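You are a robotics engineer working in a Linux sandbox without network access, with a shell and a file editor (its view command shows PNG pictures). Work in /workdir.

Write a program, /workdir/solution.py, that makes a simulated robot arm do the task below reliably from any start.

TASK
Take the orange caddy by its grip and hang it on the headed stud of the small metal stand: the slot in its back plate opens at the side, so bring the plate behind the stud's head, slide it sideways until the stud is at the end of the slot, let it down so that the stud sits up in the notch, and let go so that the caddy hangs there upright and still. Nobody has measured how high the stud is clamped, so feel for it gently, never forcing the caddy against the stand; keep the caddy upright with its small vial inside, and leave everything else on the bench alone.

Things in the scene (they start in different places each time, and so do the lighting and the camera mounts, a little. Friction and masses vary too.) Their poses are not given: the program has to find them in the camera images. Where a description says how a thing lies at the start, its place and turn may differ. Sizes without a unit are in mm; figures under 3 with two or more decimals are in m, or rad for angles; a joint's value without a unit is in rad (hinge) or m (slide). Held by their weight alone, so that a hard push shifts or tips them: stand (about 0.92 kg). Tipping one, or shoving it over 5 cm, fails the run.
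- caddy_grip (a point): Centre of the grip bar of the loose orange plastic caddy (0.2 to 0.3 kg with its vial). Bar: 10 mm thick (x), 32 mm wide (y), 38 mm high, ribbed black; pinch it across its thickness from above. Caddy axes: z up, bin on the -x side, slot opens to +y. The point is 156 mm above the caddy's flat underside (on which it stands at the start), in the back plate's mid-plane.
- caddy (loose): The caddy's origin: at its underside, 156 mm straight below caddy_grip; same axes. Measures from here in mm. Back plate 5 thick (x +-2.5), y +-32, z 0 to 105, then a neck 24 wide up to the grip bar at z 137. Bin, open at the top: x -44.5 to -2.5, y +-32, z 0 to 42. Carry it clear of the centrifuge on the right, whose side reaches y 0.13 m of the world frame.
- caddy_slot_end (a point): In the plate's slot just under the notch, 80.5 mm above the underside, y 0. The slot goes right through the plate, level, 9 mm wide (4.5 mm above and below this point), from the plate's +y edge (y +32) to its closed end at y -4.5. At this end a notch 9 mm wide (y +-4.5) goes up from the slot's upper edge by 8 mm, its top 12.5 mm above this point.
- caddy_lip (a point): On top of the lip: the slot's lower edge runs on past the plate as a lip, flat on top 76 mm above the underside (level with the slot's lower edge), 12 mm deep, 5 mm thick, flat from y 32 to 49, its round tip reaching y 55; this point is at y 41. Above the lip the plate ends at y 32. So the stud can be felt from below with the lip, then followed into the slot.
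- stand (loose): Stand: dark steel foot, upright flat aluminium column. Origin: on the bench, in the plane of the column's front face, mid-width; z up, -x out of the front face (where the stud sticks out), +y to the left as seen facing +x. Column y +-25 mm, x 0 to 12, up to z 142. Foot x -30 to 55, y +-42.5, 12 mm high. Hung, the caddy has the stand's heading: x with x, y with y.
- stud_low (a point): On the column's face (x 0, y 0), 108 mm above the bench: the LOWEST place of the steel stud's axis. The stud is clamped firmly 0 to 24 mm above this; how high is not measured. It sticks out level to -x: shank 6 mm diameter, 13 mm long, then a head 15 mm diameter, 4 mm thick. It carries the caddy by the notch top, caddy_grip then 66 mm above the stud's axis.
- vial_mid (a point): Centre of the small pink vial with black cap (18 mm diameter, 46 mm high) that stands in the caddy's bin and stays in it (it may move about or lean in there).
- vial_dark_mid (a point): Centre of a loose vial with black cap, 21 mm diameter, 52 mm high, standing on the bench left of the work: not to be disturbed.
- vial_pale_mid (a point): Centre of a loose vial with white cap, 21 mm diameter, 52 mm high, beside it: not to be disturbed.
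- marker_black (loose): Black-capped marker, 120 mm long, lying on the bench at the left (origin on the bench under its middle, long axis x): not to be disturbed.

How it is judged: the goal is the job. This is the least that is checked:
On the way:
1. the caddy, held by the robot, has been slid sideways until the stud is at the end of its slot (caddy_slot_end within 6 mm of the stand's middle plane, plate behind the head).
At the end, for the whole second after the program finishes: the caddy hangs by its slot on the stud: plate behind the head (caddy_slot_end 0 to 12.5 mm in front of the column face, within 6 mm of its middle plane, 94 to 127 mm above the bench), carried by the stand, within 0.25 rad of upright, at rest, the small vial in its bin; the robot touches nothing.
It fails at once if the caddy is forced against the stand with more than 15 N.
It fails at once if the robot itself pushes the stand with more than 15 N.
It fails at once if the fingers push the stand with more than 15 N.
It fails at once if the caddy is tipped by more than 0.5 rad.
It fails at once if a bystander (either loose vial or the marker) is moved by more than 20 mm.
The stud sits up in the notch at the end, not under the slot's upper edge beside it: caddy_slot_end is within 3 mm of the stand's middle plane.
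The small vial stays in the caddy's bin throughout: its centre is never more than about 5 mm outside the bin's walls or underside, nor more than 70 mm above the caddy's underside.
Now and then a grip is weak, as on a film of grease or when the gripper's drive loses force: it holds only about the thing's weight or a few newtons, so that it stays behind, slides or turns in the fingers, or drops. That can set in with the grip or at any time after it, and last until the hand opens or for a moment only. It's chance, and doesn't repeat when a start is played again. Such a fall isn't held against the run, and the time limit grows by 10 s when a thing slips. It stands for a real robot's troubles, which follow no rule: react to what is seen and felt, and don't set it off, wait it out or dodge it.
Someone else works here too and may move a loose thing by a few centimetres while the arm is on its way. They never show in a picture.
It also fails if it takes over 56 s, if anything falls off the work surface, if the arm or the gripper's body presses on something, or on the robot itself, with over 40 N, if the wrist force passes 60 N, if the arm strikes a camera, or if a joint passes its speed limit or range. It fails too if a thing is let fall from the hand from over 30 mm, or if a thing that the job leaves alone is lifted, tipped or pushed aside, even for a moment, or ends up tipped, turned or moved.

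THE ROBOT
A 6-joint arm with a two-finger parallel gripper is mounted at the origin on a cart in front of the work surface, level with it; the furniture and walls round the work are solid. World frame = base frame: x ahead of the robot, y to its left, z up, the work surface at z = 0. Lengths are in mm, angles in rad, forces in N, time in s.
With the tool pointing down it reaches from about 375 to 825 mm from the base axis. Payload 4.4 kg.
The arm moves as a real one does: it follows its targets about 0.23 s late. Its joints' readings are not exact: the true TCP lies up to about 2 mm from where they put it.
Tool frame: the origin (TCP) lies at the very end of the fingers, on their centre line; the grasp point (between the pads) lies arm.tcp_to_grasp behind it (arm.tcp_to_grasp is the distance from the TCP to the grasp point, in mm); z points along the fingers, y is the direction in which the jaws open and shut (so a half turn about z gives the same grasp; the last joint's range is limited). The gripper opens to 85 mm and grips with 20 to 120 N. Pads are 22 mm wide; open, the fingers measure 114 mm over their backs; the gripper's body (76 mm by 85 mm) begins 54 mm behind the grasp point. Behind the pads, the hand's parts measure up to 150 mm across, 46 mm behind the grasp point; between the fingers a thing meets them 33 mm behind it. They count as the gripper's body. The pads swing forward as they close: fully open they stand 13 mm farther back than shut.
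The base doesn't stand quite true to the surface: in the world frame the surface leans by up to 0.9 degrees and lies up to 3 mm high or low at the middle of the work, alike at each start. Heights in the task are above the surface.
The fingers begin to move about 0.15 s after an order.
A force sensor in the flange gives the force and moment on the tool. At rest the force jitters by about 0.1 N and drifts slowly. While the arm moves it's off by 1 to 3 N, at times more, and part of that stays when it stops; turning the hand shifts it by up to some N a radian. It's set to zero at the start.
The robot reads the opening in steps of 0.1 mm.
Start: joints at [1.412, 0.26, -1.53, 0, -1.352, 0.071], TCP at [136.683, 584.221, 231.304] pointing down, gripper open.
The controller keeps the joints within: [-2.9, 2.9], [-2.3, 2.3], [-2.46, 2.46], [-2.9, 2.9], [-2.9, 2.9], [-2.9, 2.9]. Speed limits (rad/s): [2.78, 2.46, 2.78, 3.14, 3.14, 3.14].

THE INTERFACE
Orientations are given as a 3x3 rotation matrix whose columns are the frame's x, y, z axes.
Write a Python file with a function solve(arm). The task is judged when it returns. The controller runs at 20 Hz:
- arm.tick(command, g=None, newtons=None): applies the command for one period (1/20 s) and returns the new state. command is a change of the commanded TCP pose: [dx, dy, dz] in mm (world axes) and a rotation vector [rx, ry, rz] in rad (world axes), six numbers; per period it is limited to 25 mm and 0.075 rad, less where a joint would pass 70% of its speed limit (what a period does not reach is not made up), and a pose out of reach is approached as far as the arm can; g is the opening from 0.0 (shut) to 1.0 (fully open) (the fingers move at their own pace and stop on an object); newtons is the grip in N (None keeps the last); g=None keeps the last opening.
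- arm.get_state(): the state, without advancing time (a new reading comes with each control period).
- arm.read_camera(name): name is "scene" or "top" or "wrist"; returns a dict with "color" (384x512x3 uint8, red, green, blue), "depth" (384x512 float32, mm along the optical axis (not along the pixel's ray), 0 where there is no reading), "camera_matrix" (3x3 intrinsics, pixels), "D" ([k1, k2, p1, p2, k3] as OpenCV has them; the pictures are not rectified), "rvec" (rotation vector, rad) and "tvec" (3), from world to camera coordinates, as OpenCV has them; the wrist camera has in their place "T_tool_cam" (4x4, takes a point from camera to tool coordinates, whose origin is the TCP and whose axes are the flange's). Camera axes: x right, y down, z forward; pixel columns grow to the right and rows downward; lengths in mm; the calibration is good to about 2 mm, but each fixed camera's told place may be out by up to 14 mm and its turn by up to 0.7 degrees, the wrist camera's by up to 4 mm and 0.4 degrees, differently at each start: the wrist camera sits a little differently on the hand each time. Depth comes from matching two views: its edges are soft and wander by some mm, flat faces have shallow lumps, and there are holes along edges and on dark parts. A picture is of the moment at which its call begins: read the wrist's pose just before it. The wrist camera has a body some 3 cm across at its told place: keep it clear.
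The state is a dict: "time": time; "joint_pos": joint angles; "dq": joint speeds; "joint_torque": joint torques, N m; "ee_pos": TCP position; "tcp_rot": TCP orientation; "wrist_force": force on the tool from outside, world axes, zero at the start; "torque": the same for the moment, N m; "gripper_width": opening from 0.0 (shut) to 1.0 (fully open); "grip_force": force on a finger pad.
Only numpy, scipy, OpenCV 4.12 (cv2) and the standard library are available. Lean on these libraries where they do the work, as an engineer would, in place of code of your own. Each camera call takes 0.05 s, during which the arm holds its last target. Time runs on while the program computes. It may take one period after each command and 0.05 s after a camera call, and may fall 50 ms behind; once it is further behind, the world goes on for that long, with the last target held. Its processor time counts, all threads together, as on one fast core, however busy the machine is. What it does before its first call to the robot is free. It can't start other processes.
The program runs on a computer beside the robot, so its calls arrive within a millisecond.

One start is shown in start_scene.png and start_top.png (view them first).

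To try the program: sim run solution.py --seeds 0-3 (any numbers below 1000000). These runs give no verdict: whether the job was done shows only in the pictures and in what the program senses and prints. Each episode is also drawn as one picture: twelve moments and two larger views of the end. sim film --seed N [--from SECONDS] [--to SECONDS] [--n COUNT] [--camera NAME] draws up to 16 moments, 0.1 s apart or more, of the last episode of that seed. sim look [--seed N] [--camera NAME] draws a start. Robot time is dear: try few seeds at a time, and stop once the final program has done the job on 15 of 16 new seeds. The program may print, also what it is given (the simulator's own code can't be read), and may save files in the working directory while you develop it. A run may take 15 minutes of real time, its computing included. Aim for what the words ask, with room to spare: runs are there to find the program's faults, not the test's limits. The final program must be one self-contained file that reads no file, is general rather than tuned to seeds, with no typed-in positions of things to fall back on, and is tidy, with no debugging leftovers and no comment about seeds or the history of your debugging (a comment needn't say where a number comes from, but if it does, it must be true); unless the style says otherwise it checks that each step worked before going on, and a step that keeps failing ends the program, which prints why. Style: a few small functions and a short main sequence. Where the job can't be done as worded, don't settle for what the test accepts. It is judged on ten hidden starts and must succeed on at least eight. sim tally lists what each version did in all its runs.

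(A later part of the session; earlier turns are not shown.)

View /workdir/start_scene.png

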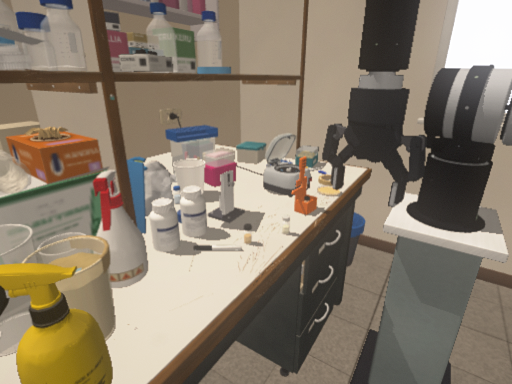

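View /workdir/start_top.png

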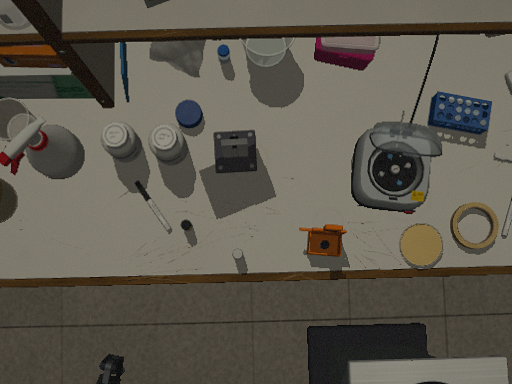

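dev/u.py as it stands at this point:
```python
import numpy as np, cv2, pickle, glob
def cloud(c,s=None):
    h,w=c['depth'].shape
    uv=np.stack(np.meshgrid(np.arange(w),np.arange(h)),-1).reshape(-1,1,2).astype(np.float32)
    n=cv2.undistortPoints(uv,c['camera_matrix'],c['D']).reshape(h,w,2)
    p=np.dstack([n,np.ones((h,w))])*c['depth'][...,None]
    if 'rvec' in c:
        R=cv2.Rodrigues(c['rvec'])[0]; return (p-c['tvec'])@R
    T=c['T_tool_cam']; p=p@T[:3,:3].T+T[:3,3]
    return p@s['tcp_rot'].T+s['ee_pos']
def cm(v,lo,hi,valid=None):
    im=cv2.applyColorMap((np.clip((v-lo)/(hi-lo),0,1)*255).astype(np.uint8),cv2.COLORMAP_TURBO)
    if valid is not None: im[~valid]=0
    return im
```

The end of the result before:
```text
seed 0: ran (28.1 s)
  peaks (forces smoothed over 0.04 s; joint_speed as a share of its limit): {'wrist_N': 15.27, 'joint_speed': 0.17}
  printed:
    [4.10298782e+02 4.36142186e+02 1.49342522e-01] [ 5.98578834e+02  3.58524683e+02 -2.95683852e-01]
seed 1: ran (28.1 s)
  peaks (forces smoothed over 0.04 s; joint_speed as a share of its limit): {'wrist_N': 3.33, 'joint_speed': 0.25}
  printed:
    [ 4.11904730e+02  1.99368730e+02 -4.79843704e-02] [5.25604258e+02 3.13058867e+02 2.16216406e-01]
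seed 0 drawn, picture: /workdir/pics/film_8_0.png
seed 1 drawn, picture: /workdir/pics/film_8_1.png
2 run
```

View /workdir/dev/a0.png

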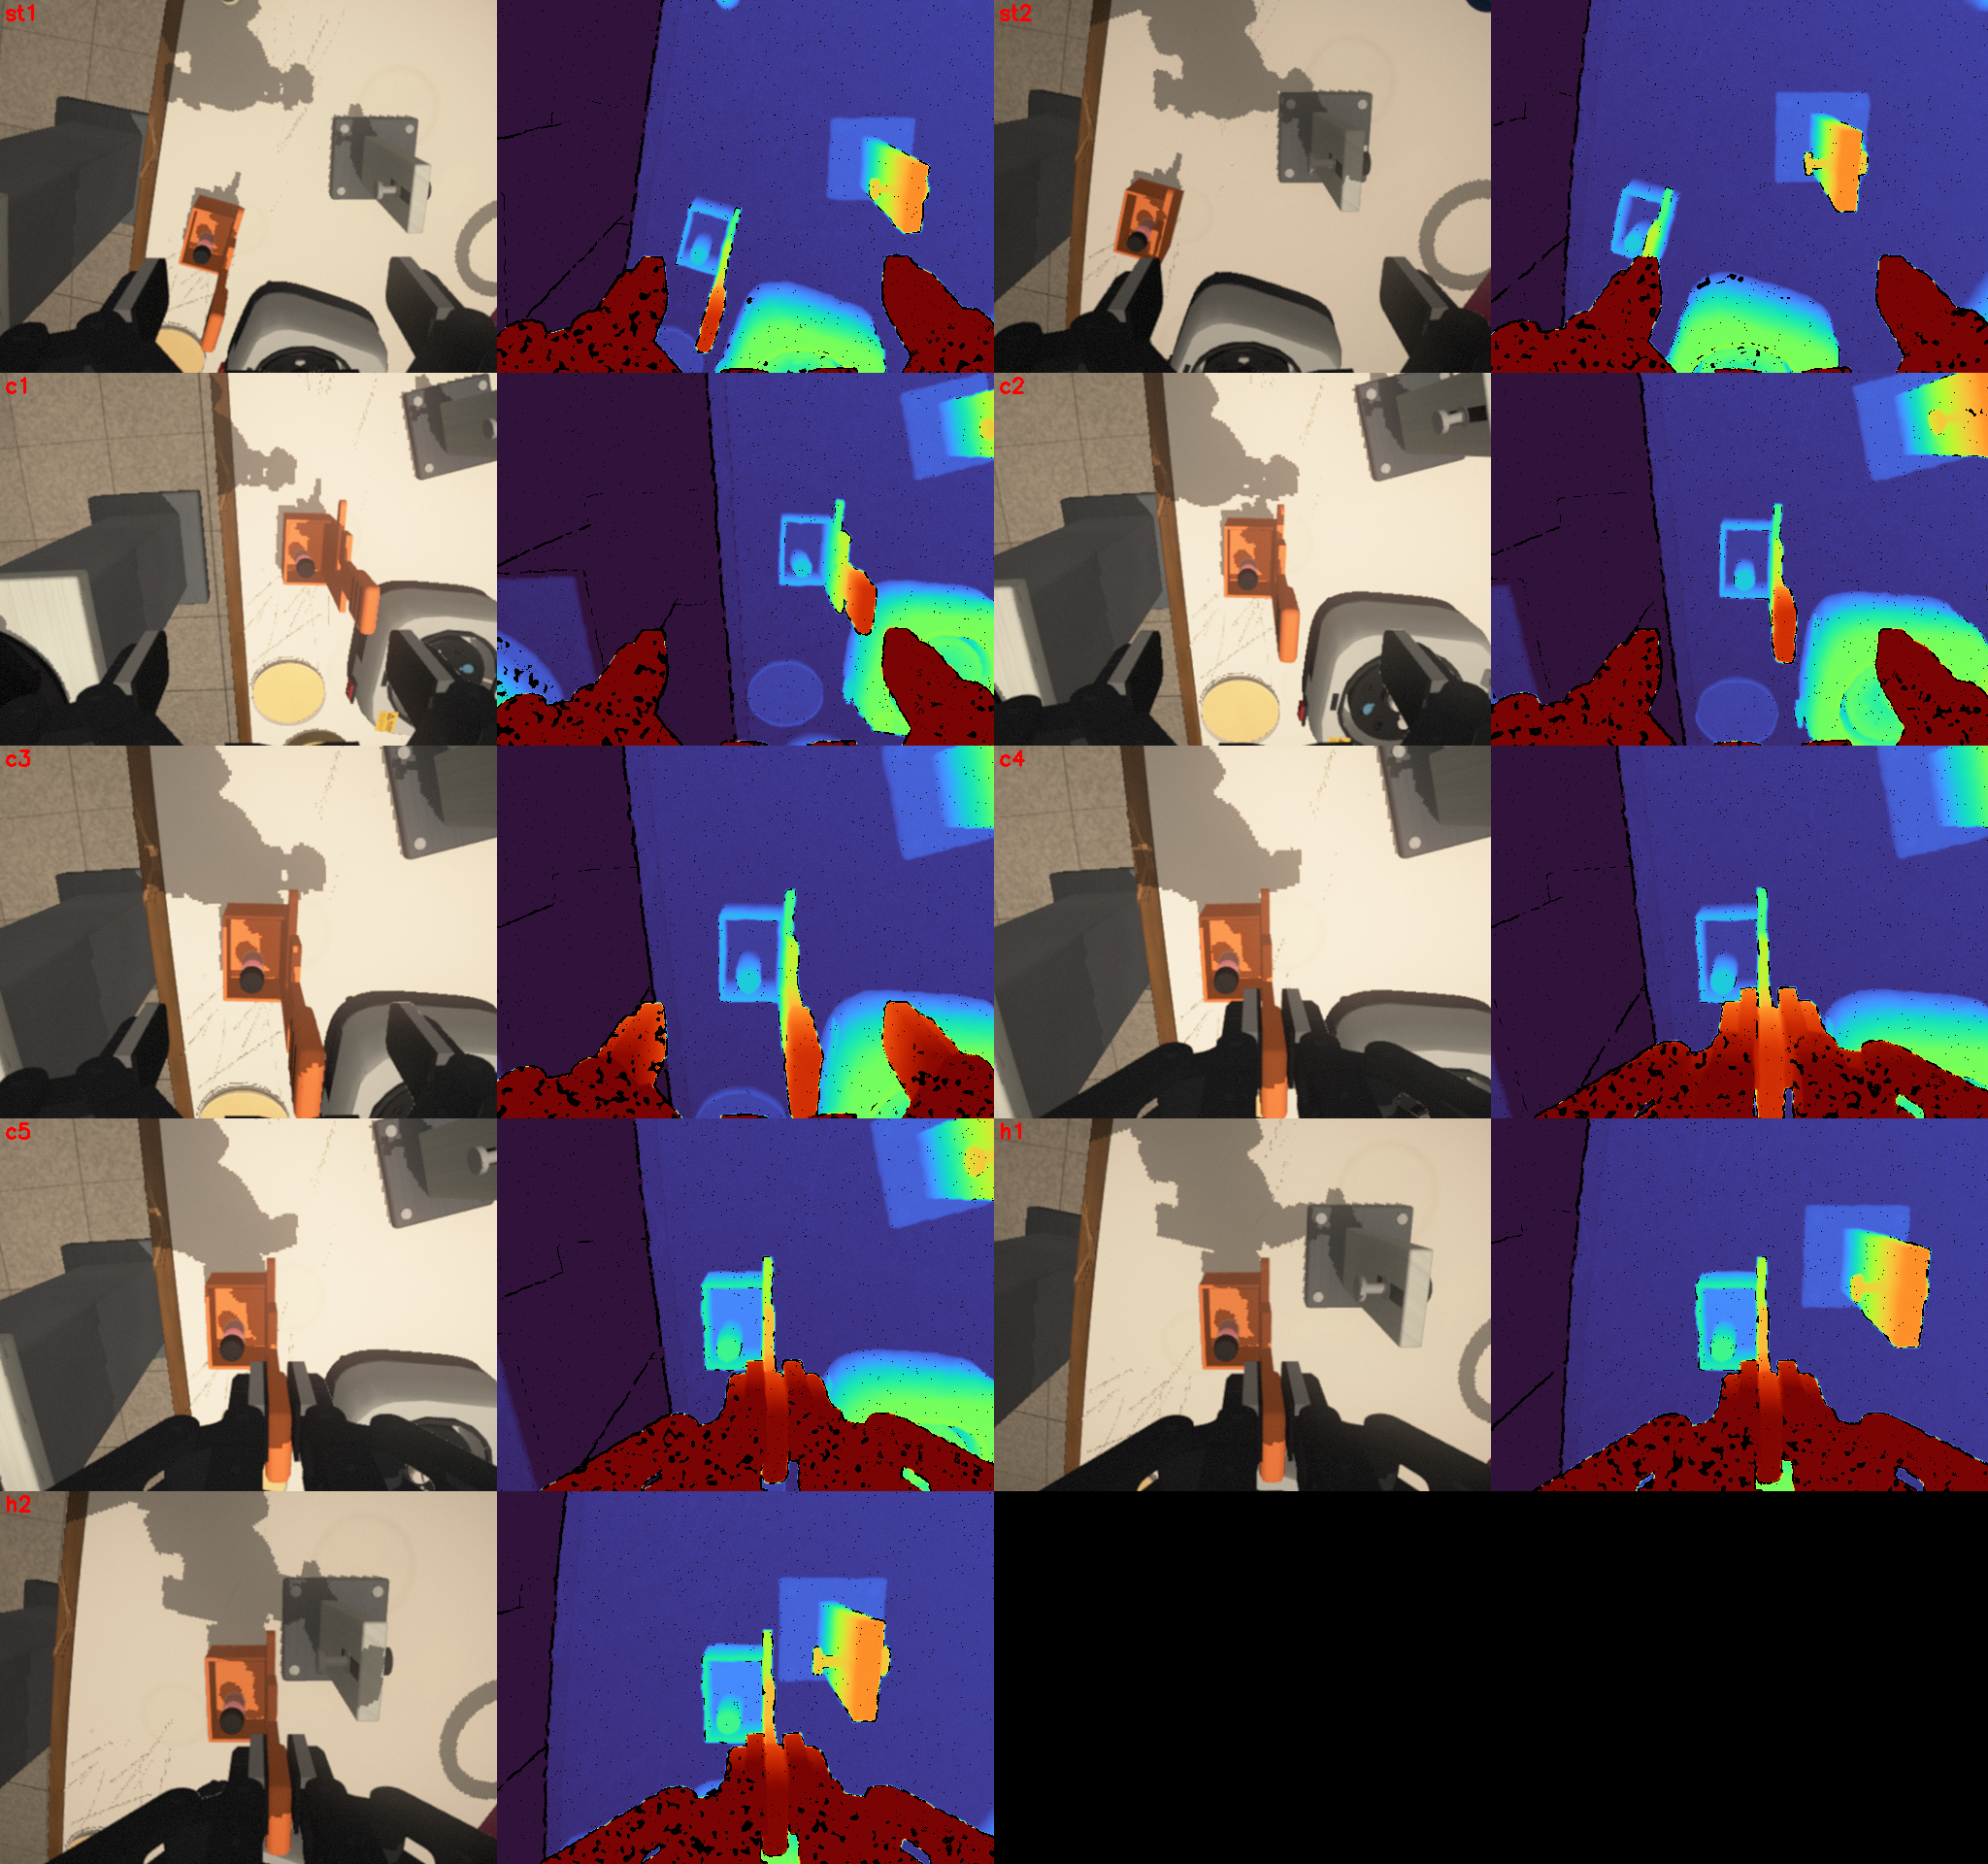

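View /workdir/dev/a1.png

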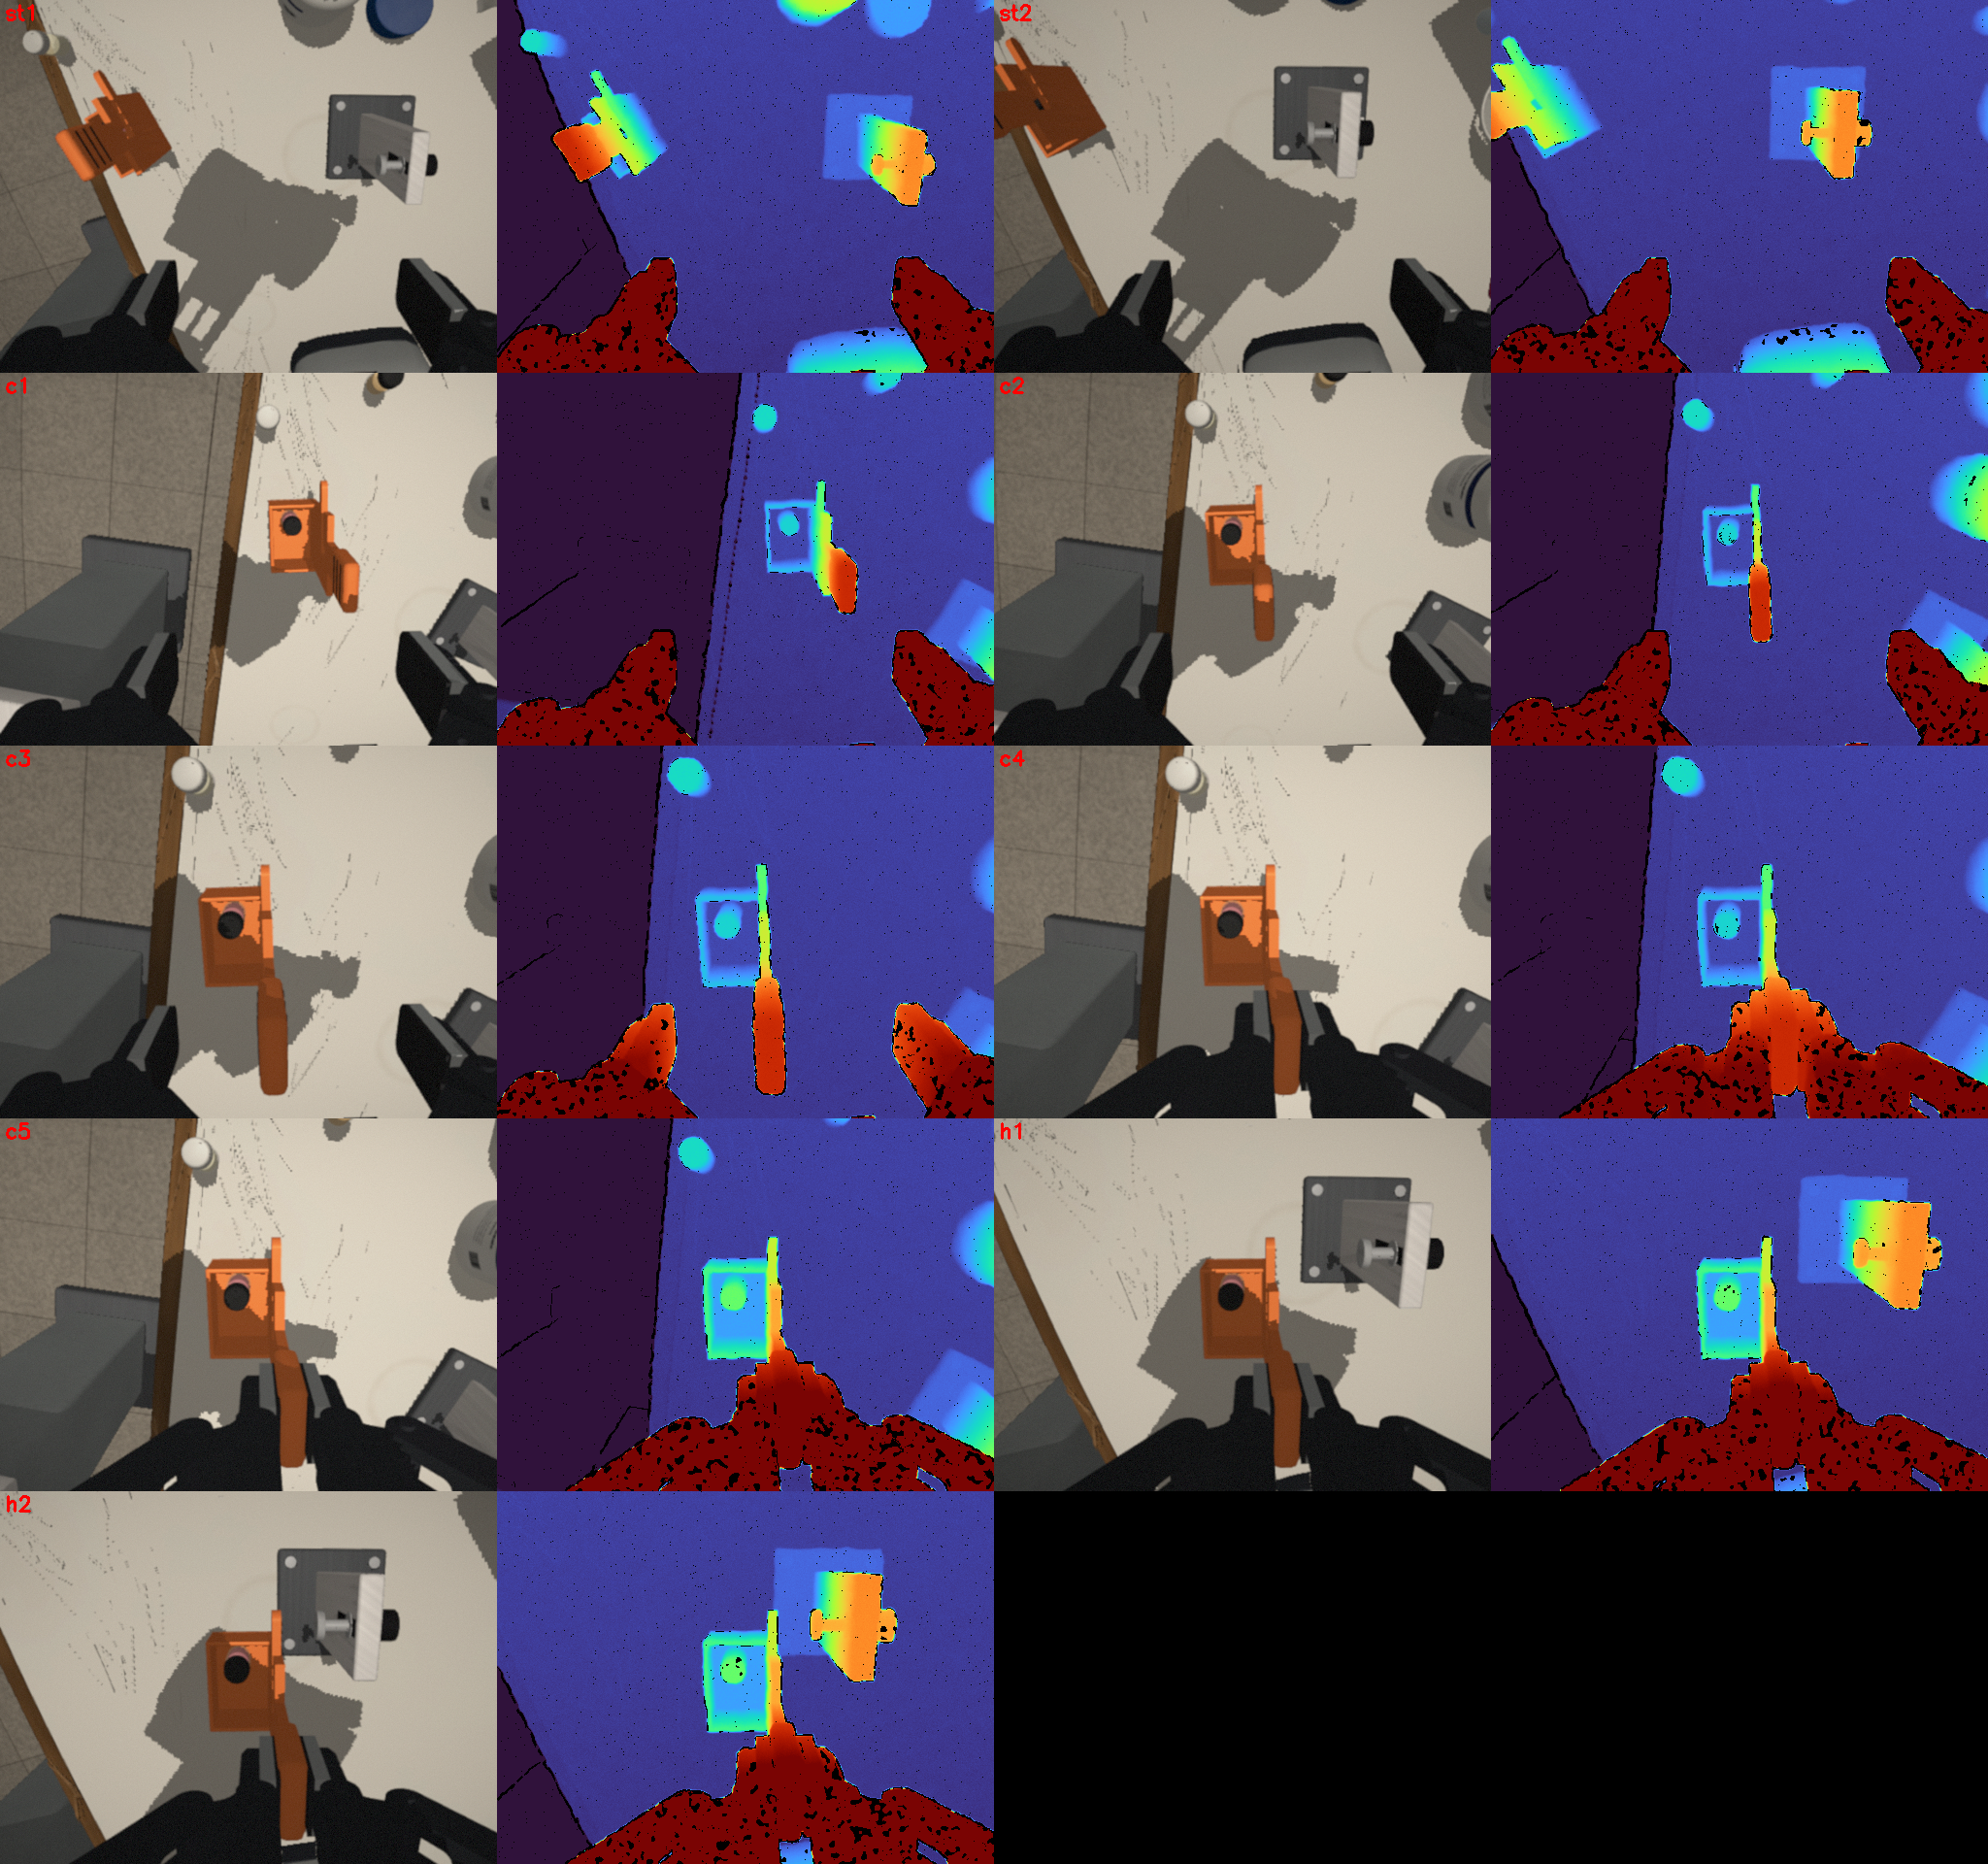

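```bash
cd /workdir/dev; cat > pl.py <<'E'
import numpy as np, cv2
def plot(t,series,W=1800,H=220):
    out=[]
    for name,Y in series:
        Y=np.array(Y).reshape(len(t),-1); im=np.full((H,W,3),255,np.uint8); lo,hi=Y.min(),Y.max()+1e-9
        X=(t-t[0])/(t[-1]-t[0])*(W-60)+50
        for s in range(int(t[0])+1,int(t[-1])+1):
            x=int(np.interp(s,t,X)); cv2.line(im,(x,0),(x,H),(225,225,225)); cv2.putText(im,str(s),(x,H-2),0,.35,(0,0,0))
        for v in np.linspace(lo,hi,5):
            y=int(H-15-(v-lo)/(hi-lo)*(H-30)); cv2.line(im,(50,y),(W,y),(225,225,225)); cv2.putText(im,'%.2f'%v,(0,y),0,.4,(0,0,0))
        for j in range(Y.shape[1]):
            cv2.polylines(im,[np.c_[X,H-15-(Y[:,j]-lo)/(hi-lo)*(H-30)].astype(np.int32)],False,[(0,0,255),(0,160,0),(255,0,0),(0,0,0)][j])
        cv2.putText(im,name,(60,12),0,.5,(0,0,0)); out.append(im)
    return np.vstack(out)
E
cat > v4.py <<'E'
from u import *; from pl import plot
o=[]
for k,f in enumerate(sorted(glob.glob('e_*.pkl'))):
    d=pickle.load(open(f,'rb')); L=d['log']; t=np.array([s['time'] for p,s in L]); G=lambda k:np.array([s[k] for p,s in L]); C=np.array([p for p,s in L])
    o.append(plot(t,[('err',np.clip(C-G('ee_pos'),-6,6)),('F',np.clip(G('wrist_force'),-5,5)),('T',np.clip(G('torque'),-.5,.5)),('grip',np.c_[G('grip_force'),G('gripper_width')*85])]))
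    if k==0:
        i=len(L)-60
        for j in range(i-2,i+14): print(t[j].round(2),(C[j]-C[i-3]).round(2),(G('ee_pos')[j]-C[i-3]).round(2))
    print(G('gripper_width')[-1]*85)
cv2.imwrite('a.png',np.vstack(o))
o=[]
for k,f in enumerate(sorted(glob.glob('e_*.pkl'))):
    d=pickle.load(open(f,'rb'))
    for n,s,c in d['pics']:
        if n not in('h1','h2'): continue
        P=cloud(c,s)[c['depth']>0]; col=c['color'][c['depth']>0][:,::-1]; a=d['st'][2]; R=np.array([[np.cos(a),-np.sin(a),0],[np.sin(a),np.cos(a),0],[0,0,1]])
        Q=(P-np.r_[d['st'][:2],0])@R; m=(abs(Q[:,0]+25)<95)&(abs(Q[:,1]+20)<75)&(Q[:,2]<195)&(Q[:,2]>-9); Q=Q[m]; col=col[m]; r=[]
        for i,j,oi,oj in((0,1,120,95),(0,2,120,10),(1,2,95,10)):
            im=np.full((620,600,3),(255,230,200),np.uint8); o_=np.argsort(Q[:,2])
            im[(619-(Q[o_,j]+oj)*3).astype(int),((Q[o_,i]+oi)*3).astype(int)]=col[o_]; r.append(im)
        o.append(np.hstack(r))
cv2.imwrite('b.png',np.vstack(o[:3]))
E
python3 v4.py
```

View /workdir/dev/a.png

View /workdir/dev/b.png

```text
23.75 [0. 0. 0.] [-0.04  0.46  0.44]
23.8 [0. 0. 0.] [-0.03  0.46  0.45]
23.85 [ 0.   0.  -0.5] [-0.04  0.47  0.46]
23.9 [ 0.  0. -1.] [-0.04  0.47  0.45]
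23.95 [ 0.   0.  -1.5] [-0.04  0.48  0.45]
24.0 [ 0.  0. -2.] [-0.04  0.47  0.45]
24.05 [ 0.   0.  -2.5] [-0.04  0.46  0.45]
24.1 [ 0.  0. -3.] [-0.05  0.47  0.45]
24.15 [ 0.   0.  -3.5] [-0.06  0.46  0.35]
24.2 [ 0.  0. -4.] [-0.12  0.42  0.08]
24.25 [ 0.   0.  -4.5] [-0.21  0.37 -0.3 ]
24.3 [ 0.  0. -5.] [-0.3   0.3  -0.71]
24.35 [ 0.   0.  -5.5] [-0.4   0.24 -1.12]
24.4 [ 0.  0. -6.] [-0.08  0.45 -1.49]
24.45 [ 0.   0.  -6.5] [ 0.67  0.95 -1.79]
24.5 [ 0.  0. -7.] [ 1.14  1.27 -2.02]
8.462177985948479
9.113114754098362
```

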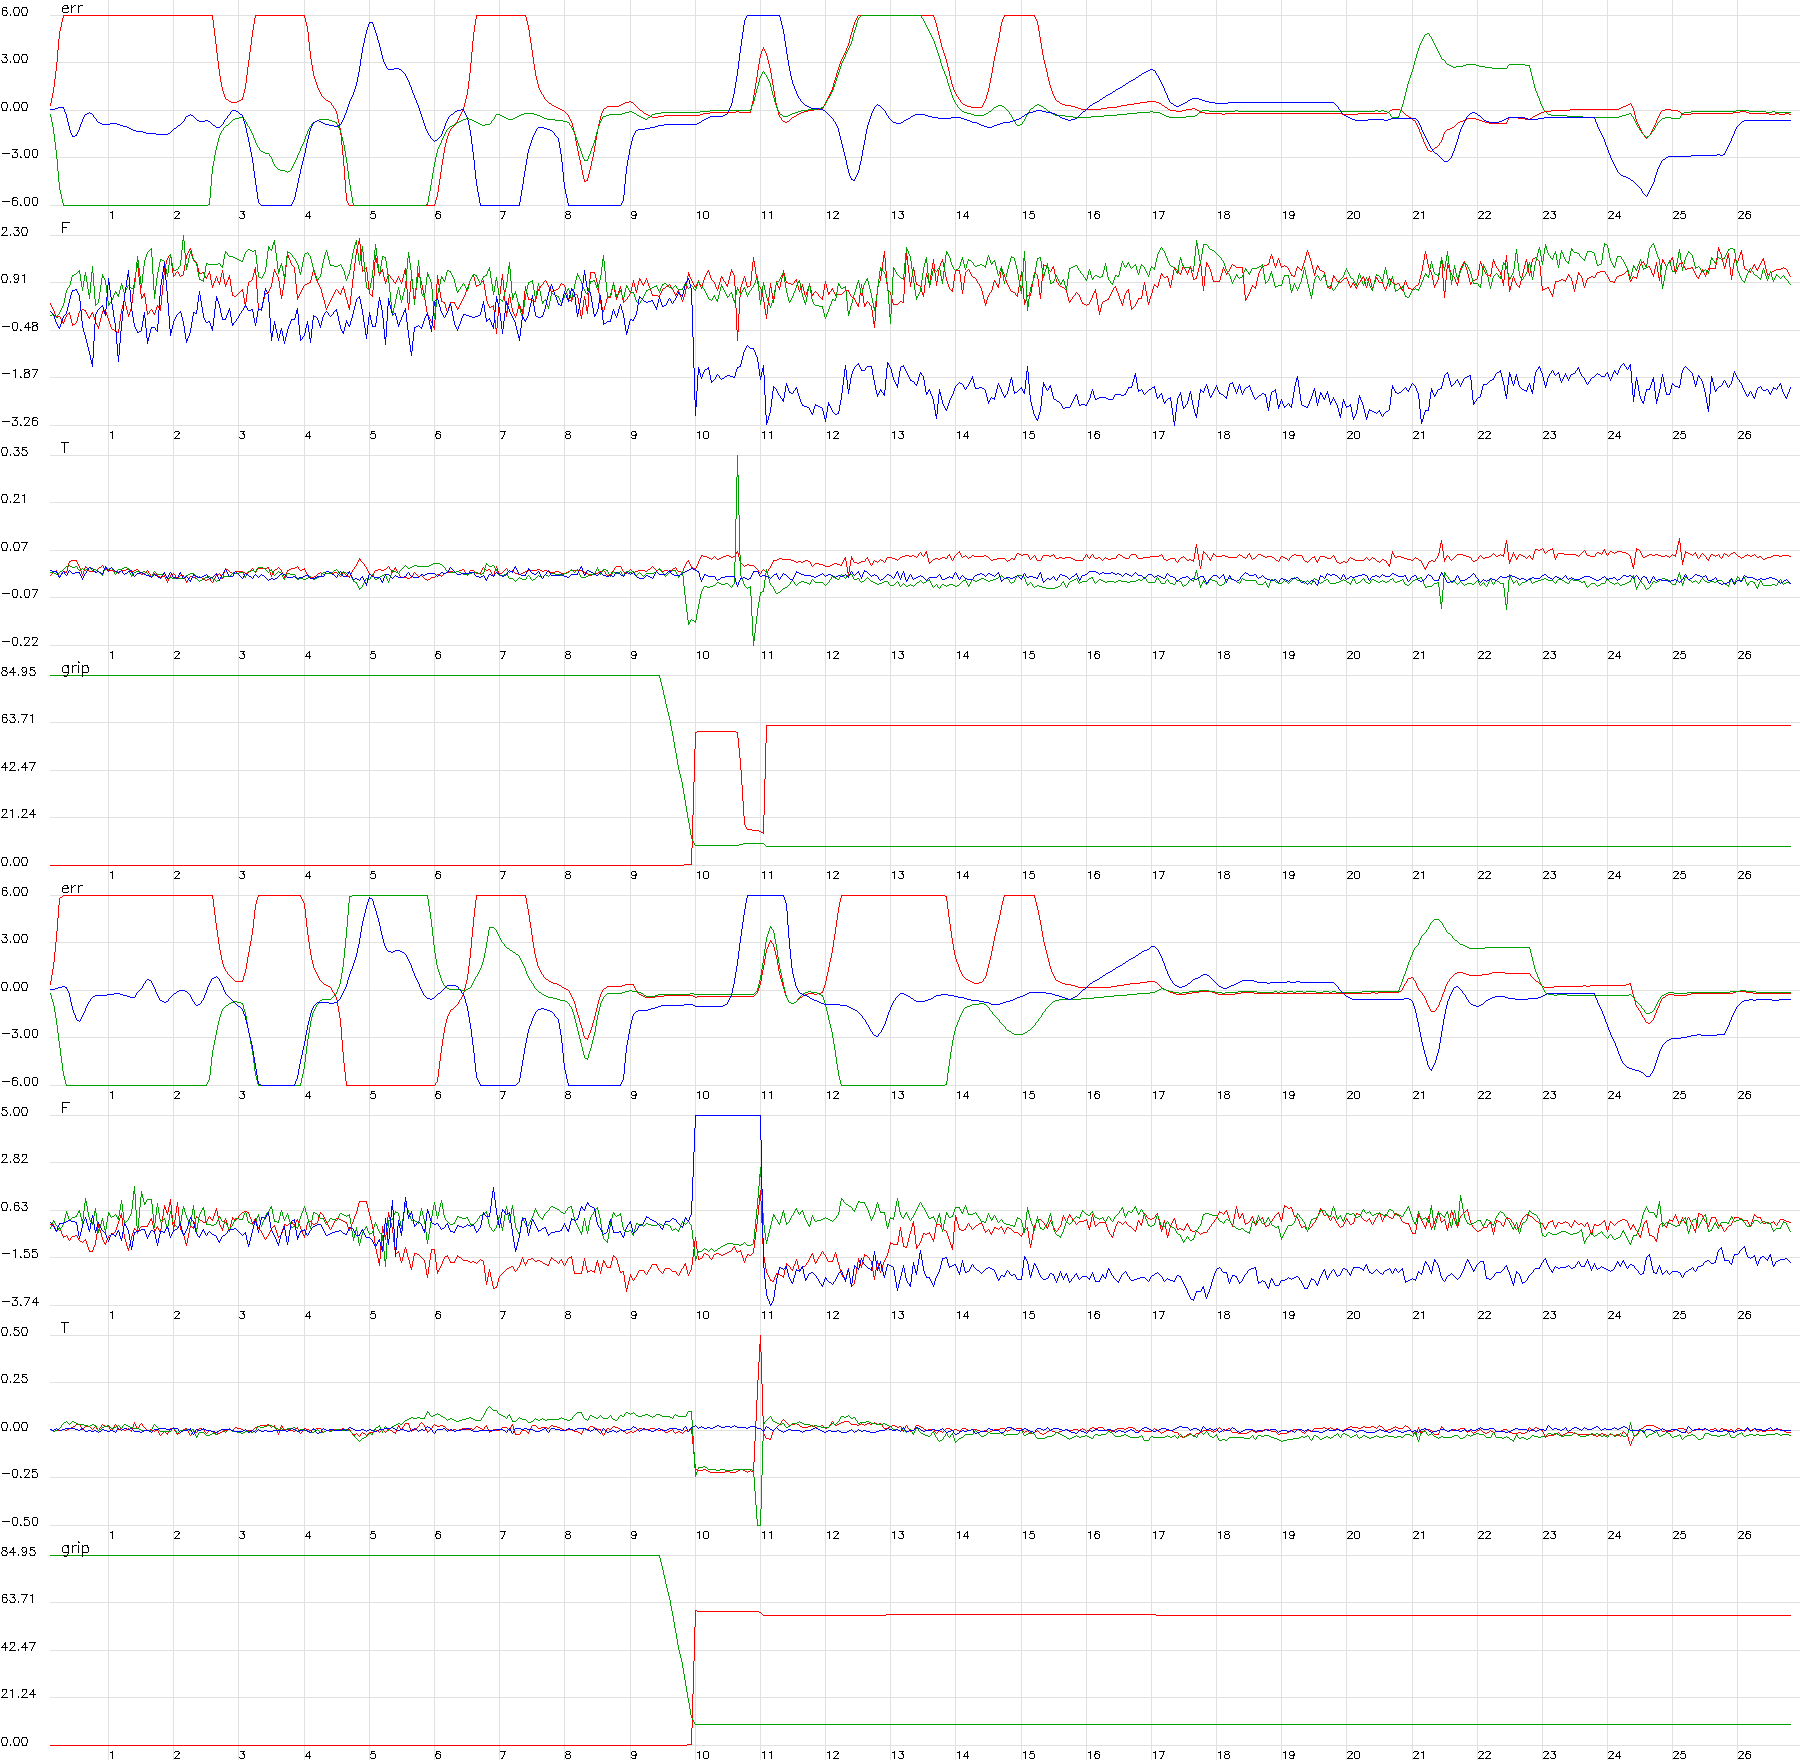

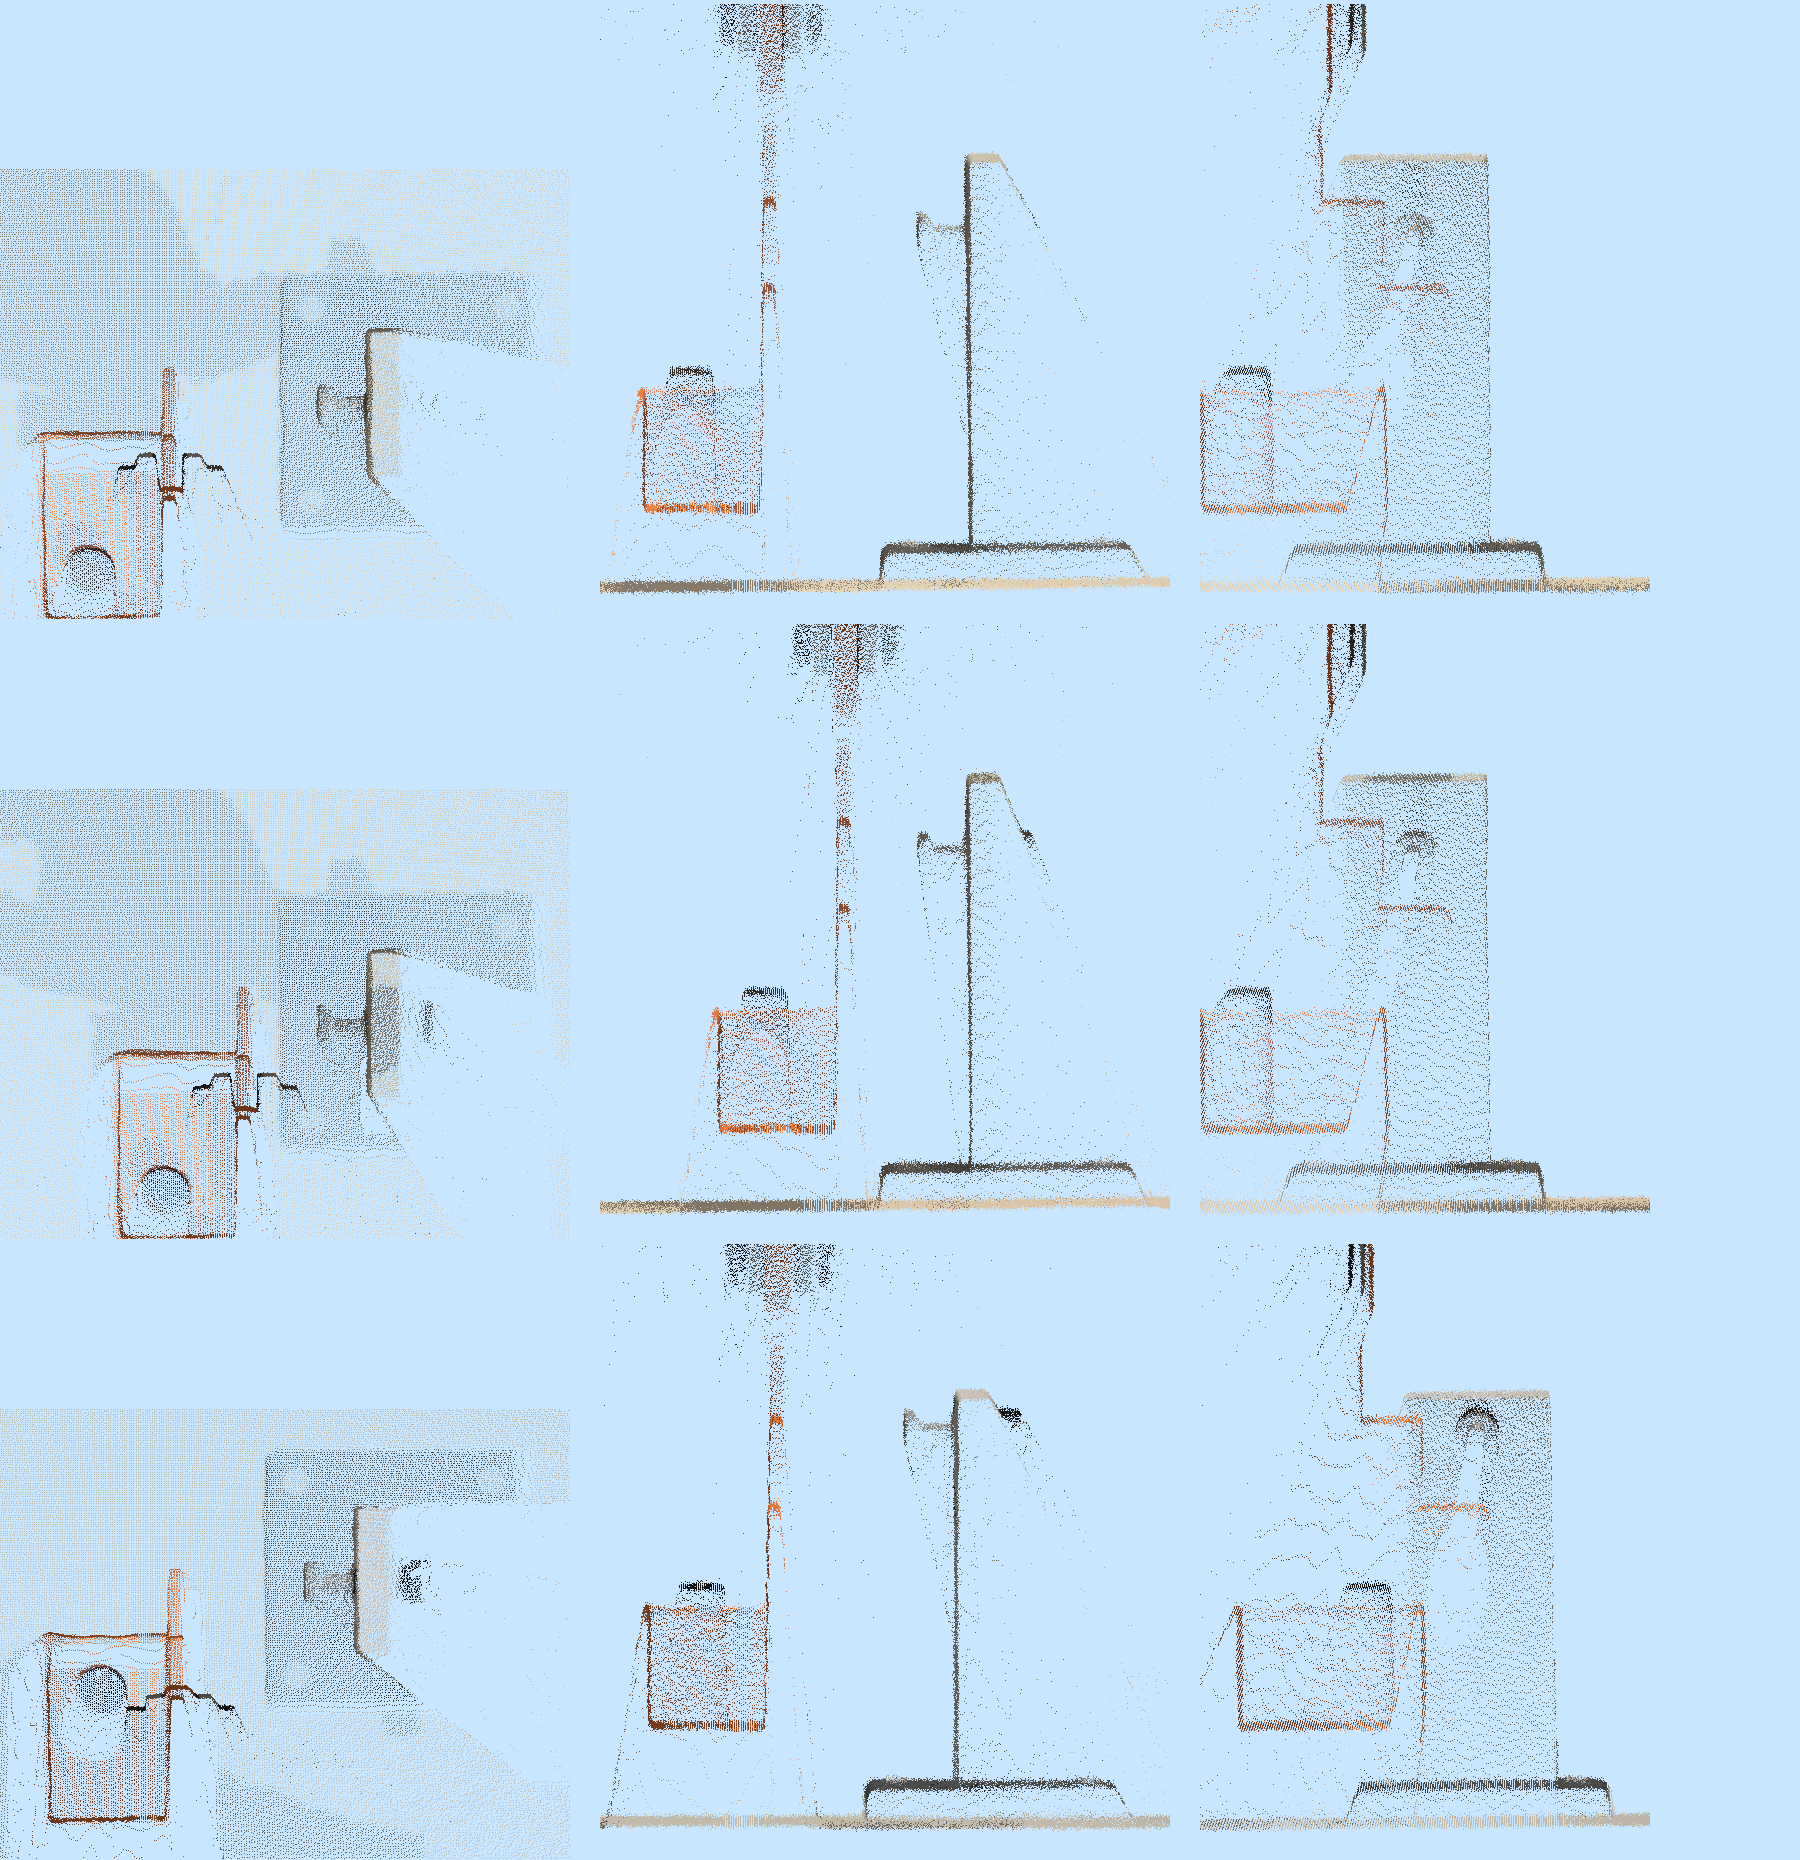

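```bash
cd /workdir/dev; cat > v5.py <<'E'
from u import *; from pl import plot
from scipy.spatial.transform import Rotation as Rot
np.set_printoptions(suppress=True,precision=3,linewidth=160)
Ls=[pickle.load(open(f,'rb'))['log'] for f in sorted(glob.glob('e_*.pkl'))]
q=np.array([s['joint_pos'] for L in Ls for p,s in L]); P=np.array([s['ee_pos'] for L in Ls for p,s in L]); Z=np.array([s['tcp_rot'][:,2] for L in Ls for p,s in L])
from scipy.optimize import least_squares
def fk(q,k):
    a=q[:,1];b=q[:,1]-q[:,2];c=b-q[:,4]
    r=k[0]+k[1]*np.sin(a)+k[2]*np.sin(b)+k[3]*np.sin(c)+k[6]*np.cos(b); z=k[4]+k[1]*np.cos(a)+k[2]*np.cos(b)+k[3]*np.cos(c)-k[6]*np.sin(b)
    return np.c_[r*np.cos(q[:,0])-k[5]*np.sin(q[:,0]),r*np.sin(q[:,0])+k[5]*np.cos(q[:,0]),z]
r=least_squares(lambda k:(fk(q,k)-P).ravel(),[0,400,400,300,300,-40,0]); k=r.x; print(k,abs(r.fun).max(),r.fun.std())
def ik(p,q0):
    f=lambda x:fk(np.array([[x[0],x[1],x[2],0,x[1]-x[2]-np.pi,0]]),k)[0]-p
    x=least_squares(f,q0[:3]).x; return np.r_[x,x[1]-x[2]-np.pi]
o=[]
for L in Ls:
    L=L[250:]; t=np.array([s['time'] for p,s in L]); q=np.array([s['joint_pos'][[0,1,2,4]] for p,s in L]); qc=np.array([ik(p,s['joint_pos']) for p,s in L]); tau=np.array([s['joint_torque'][[0,1,2,4]] for p,s in L])
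    qd=np.array([np.interp(t-.18,t,qc[:,j]) for j in range(4)]).T
    o.append(plot(t,[('vc',np.clip(np.gradient(qc,t,axis=0)*1e3,-40,40)),('v',np.clip(np.gradient(q,t,axis=0)*1e3,-40,40)),('e(delayed) mrad',np.clip((qd-q)*1e3,-10,10)),('tau',np.clip(tau-tau[150],-25,25))]))
cv2.imwrite('a.png',np.vstack(o))
E
python3 v5.py
```

View /workdir/dev/a.png

```text
[ -0.04  375.804 514.199 365.087 344.979 -42.427   0.043] 0.2472896262015638 0.13666946154926313
```

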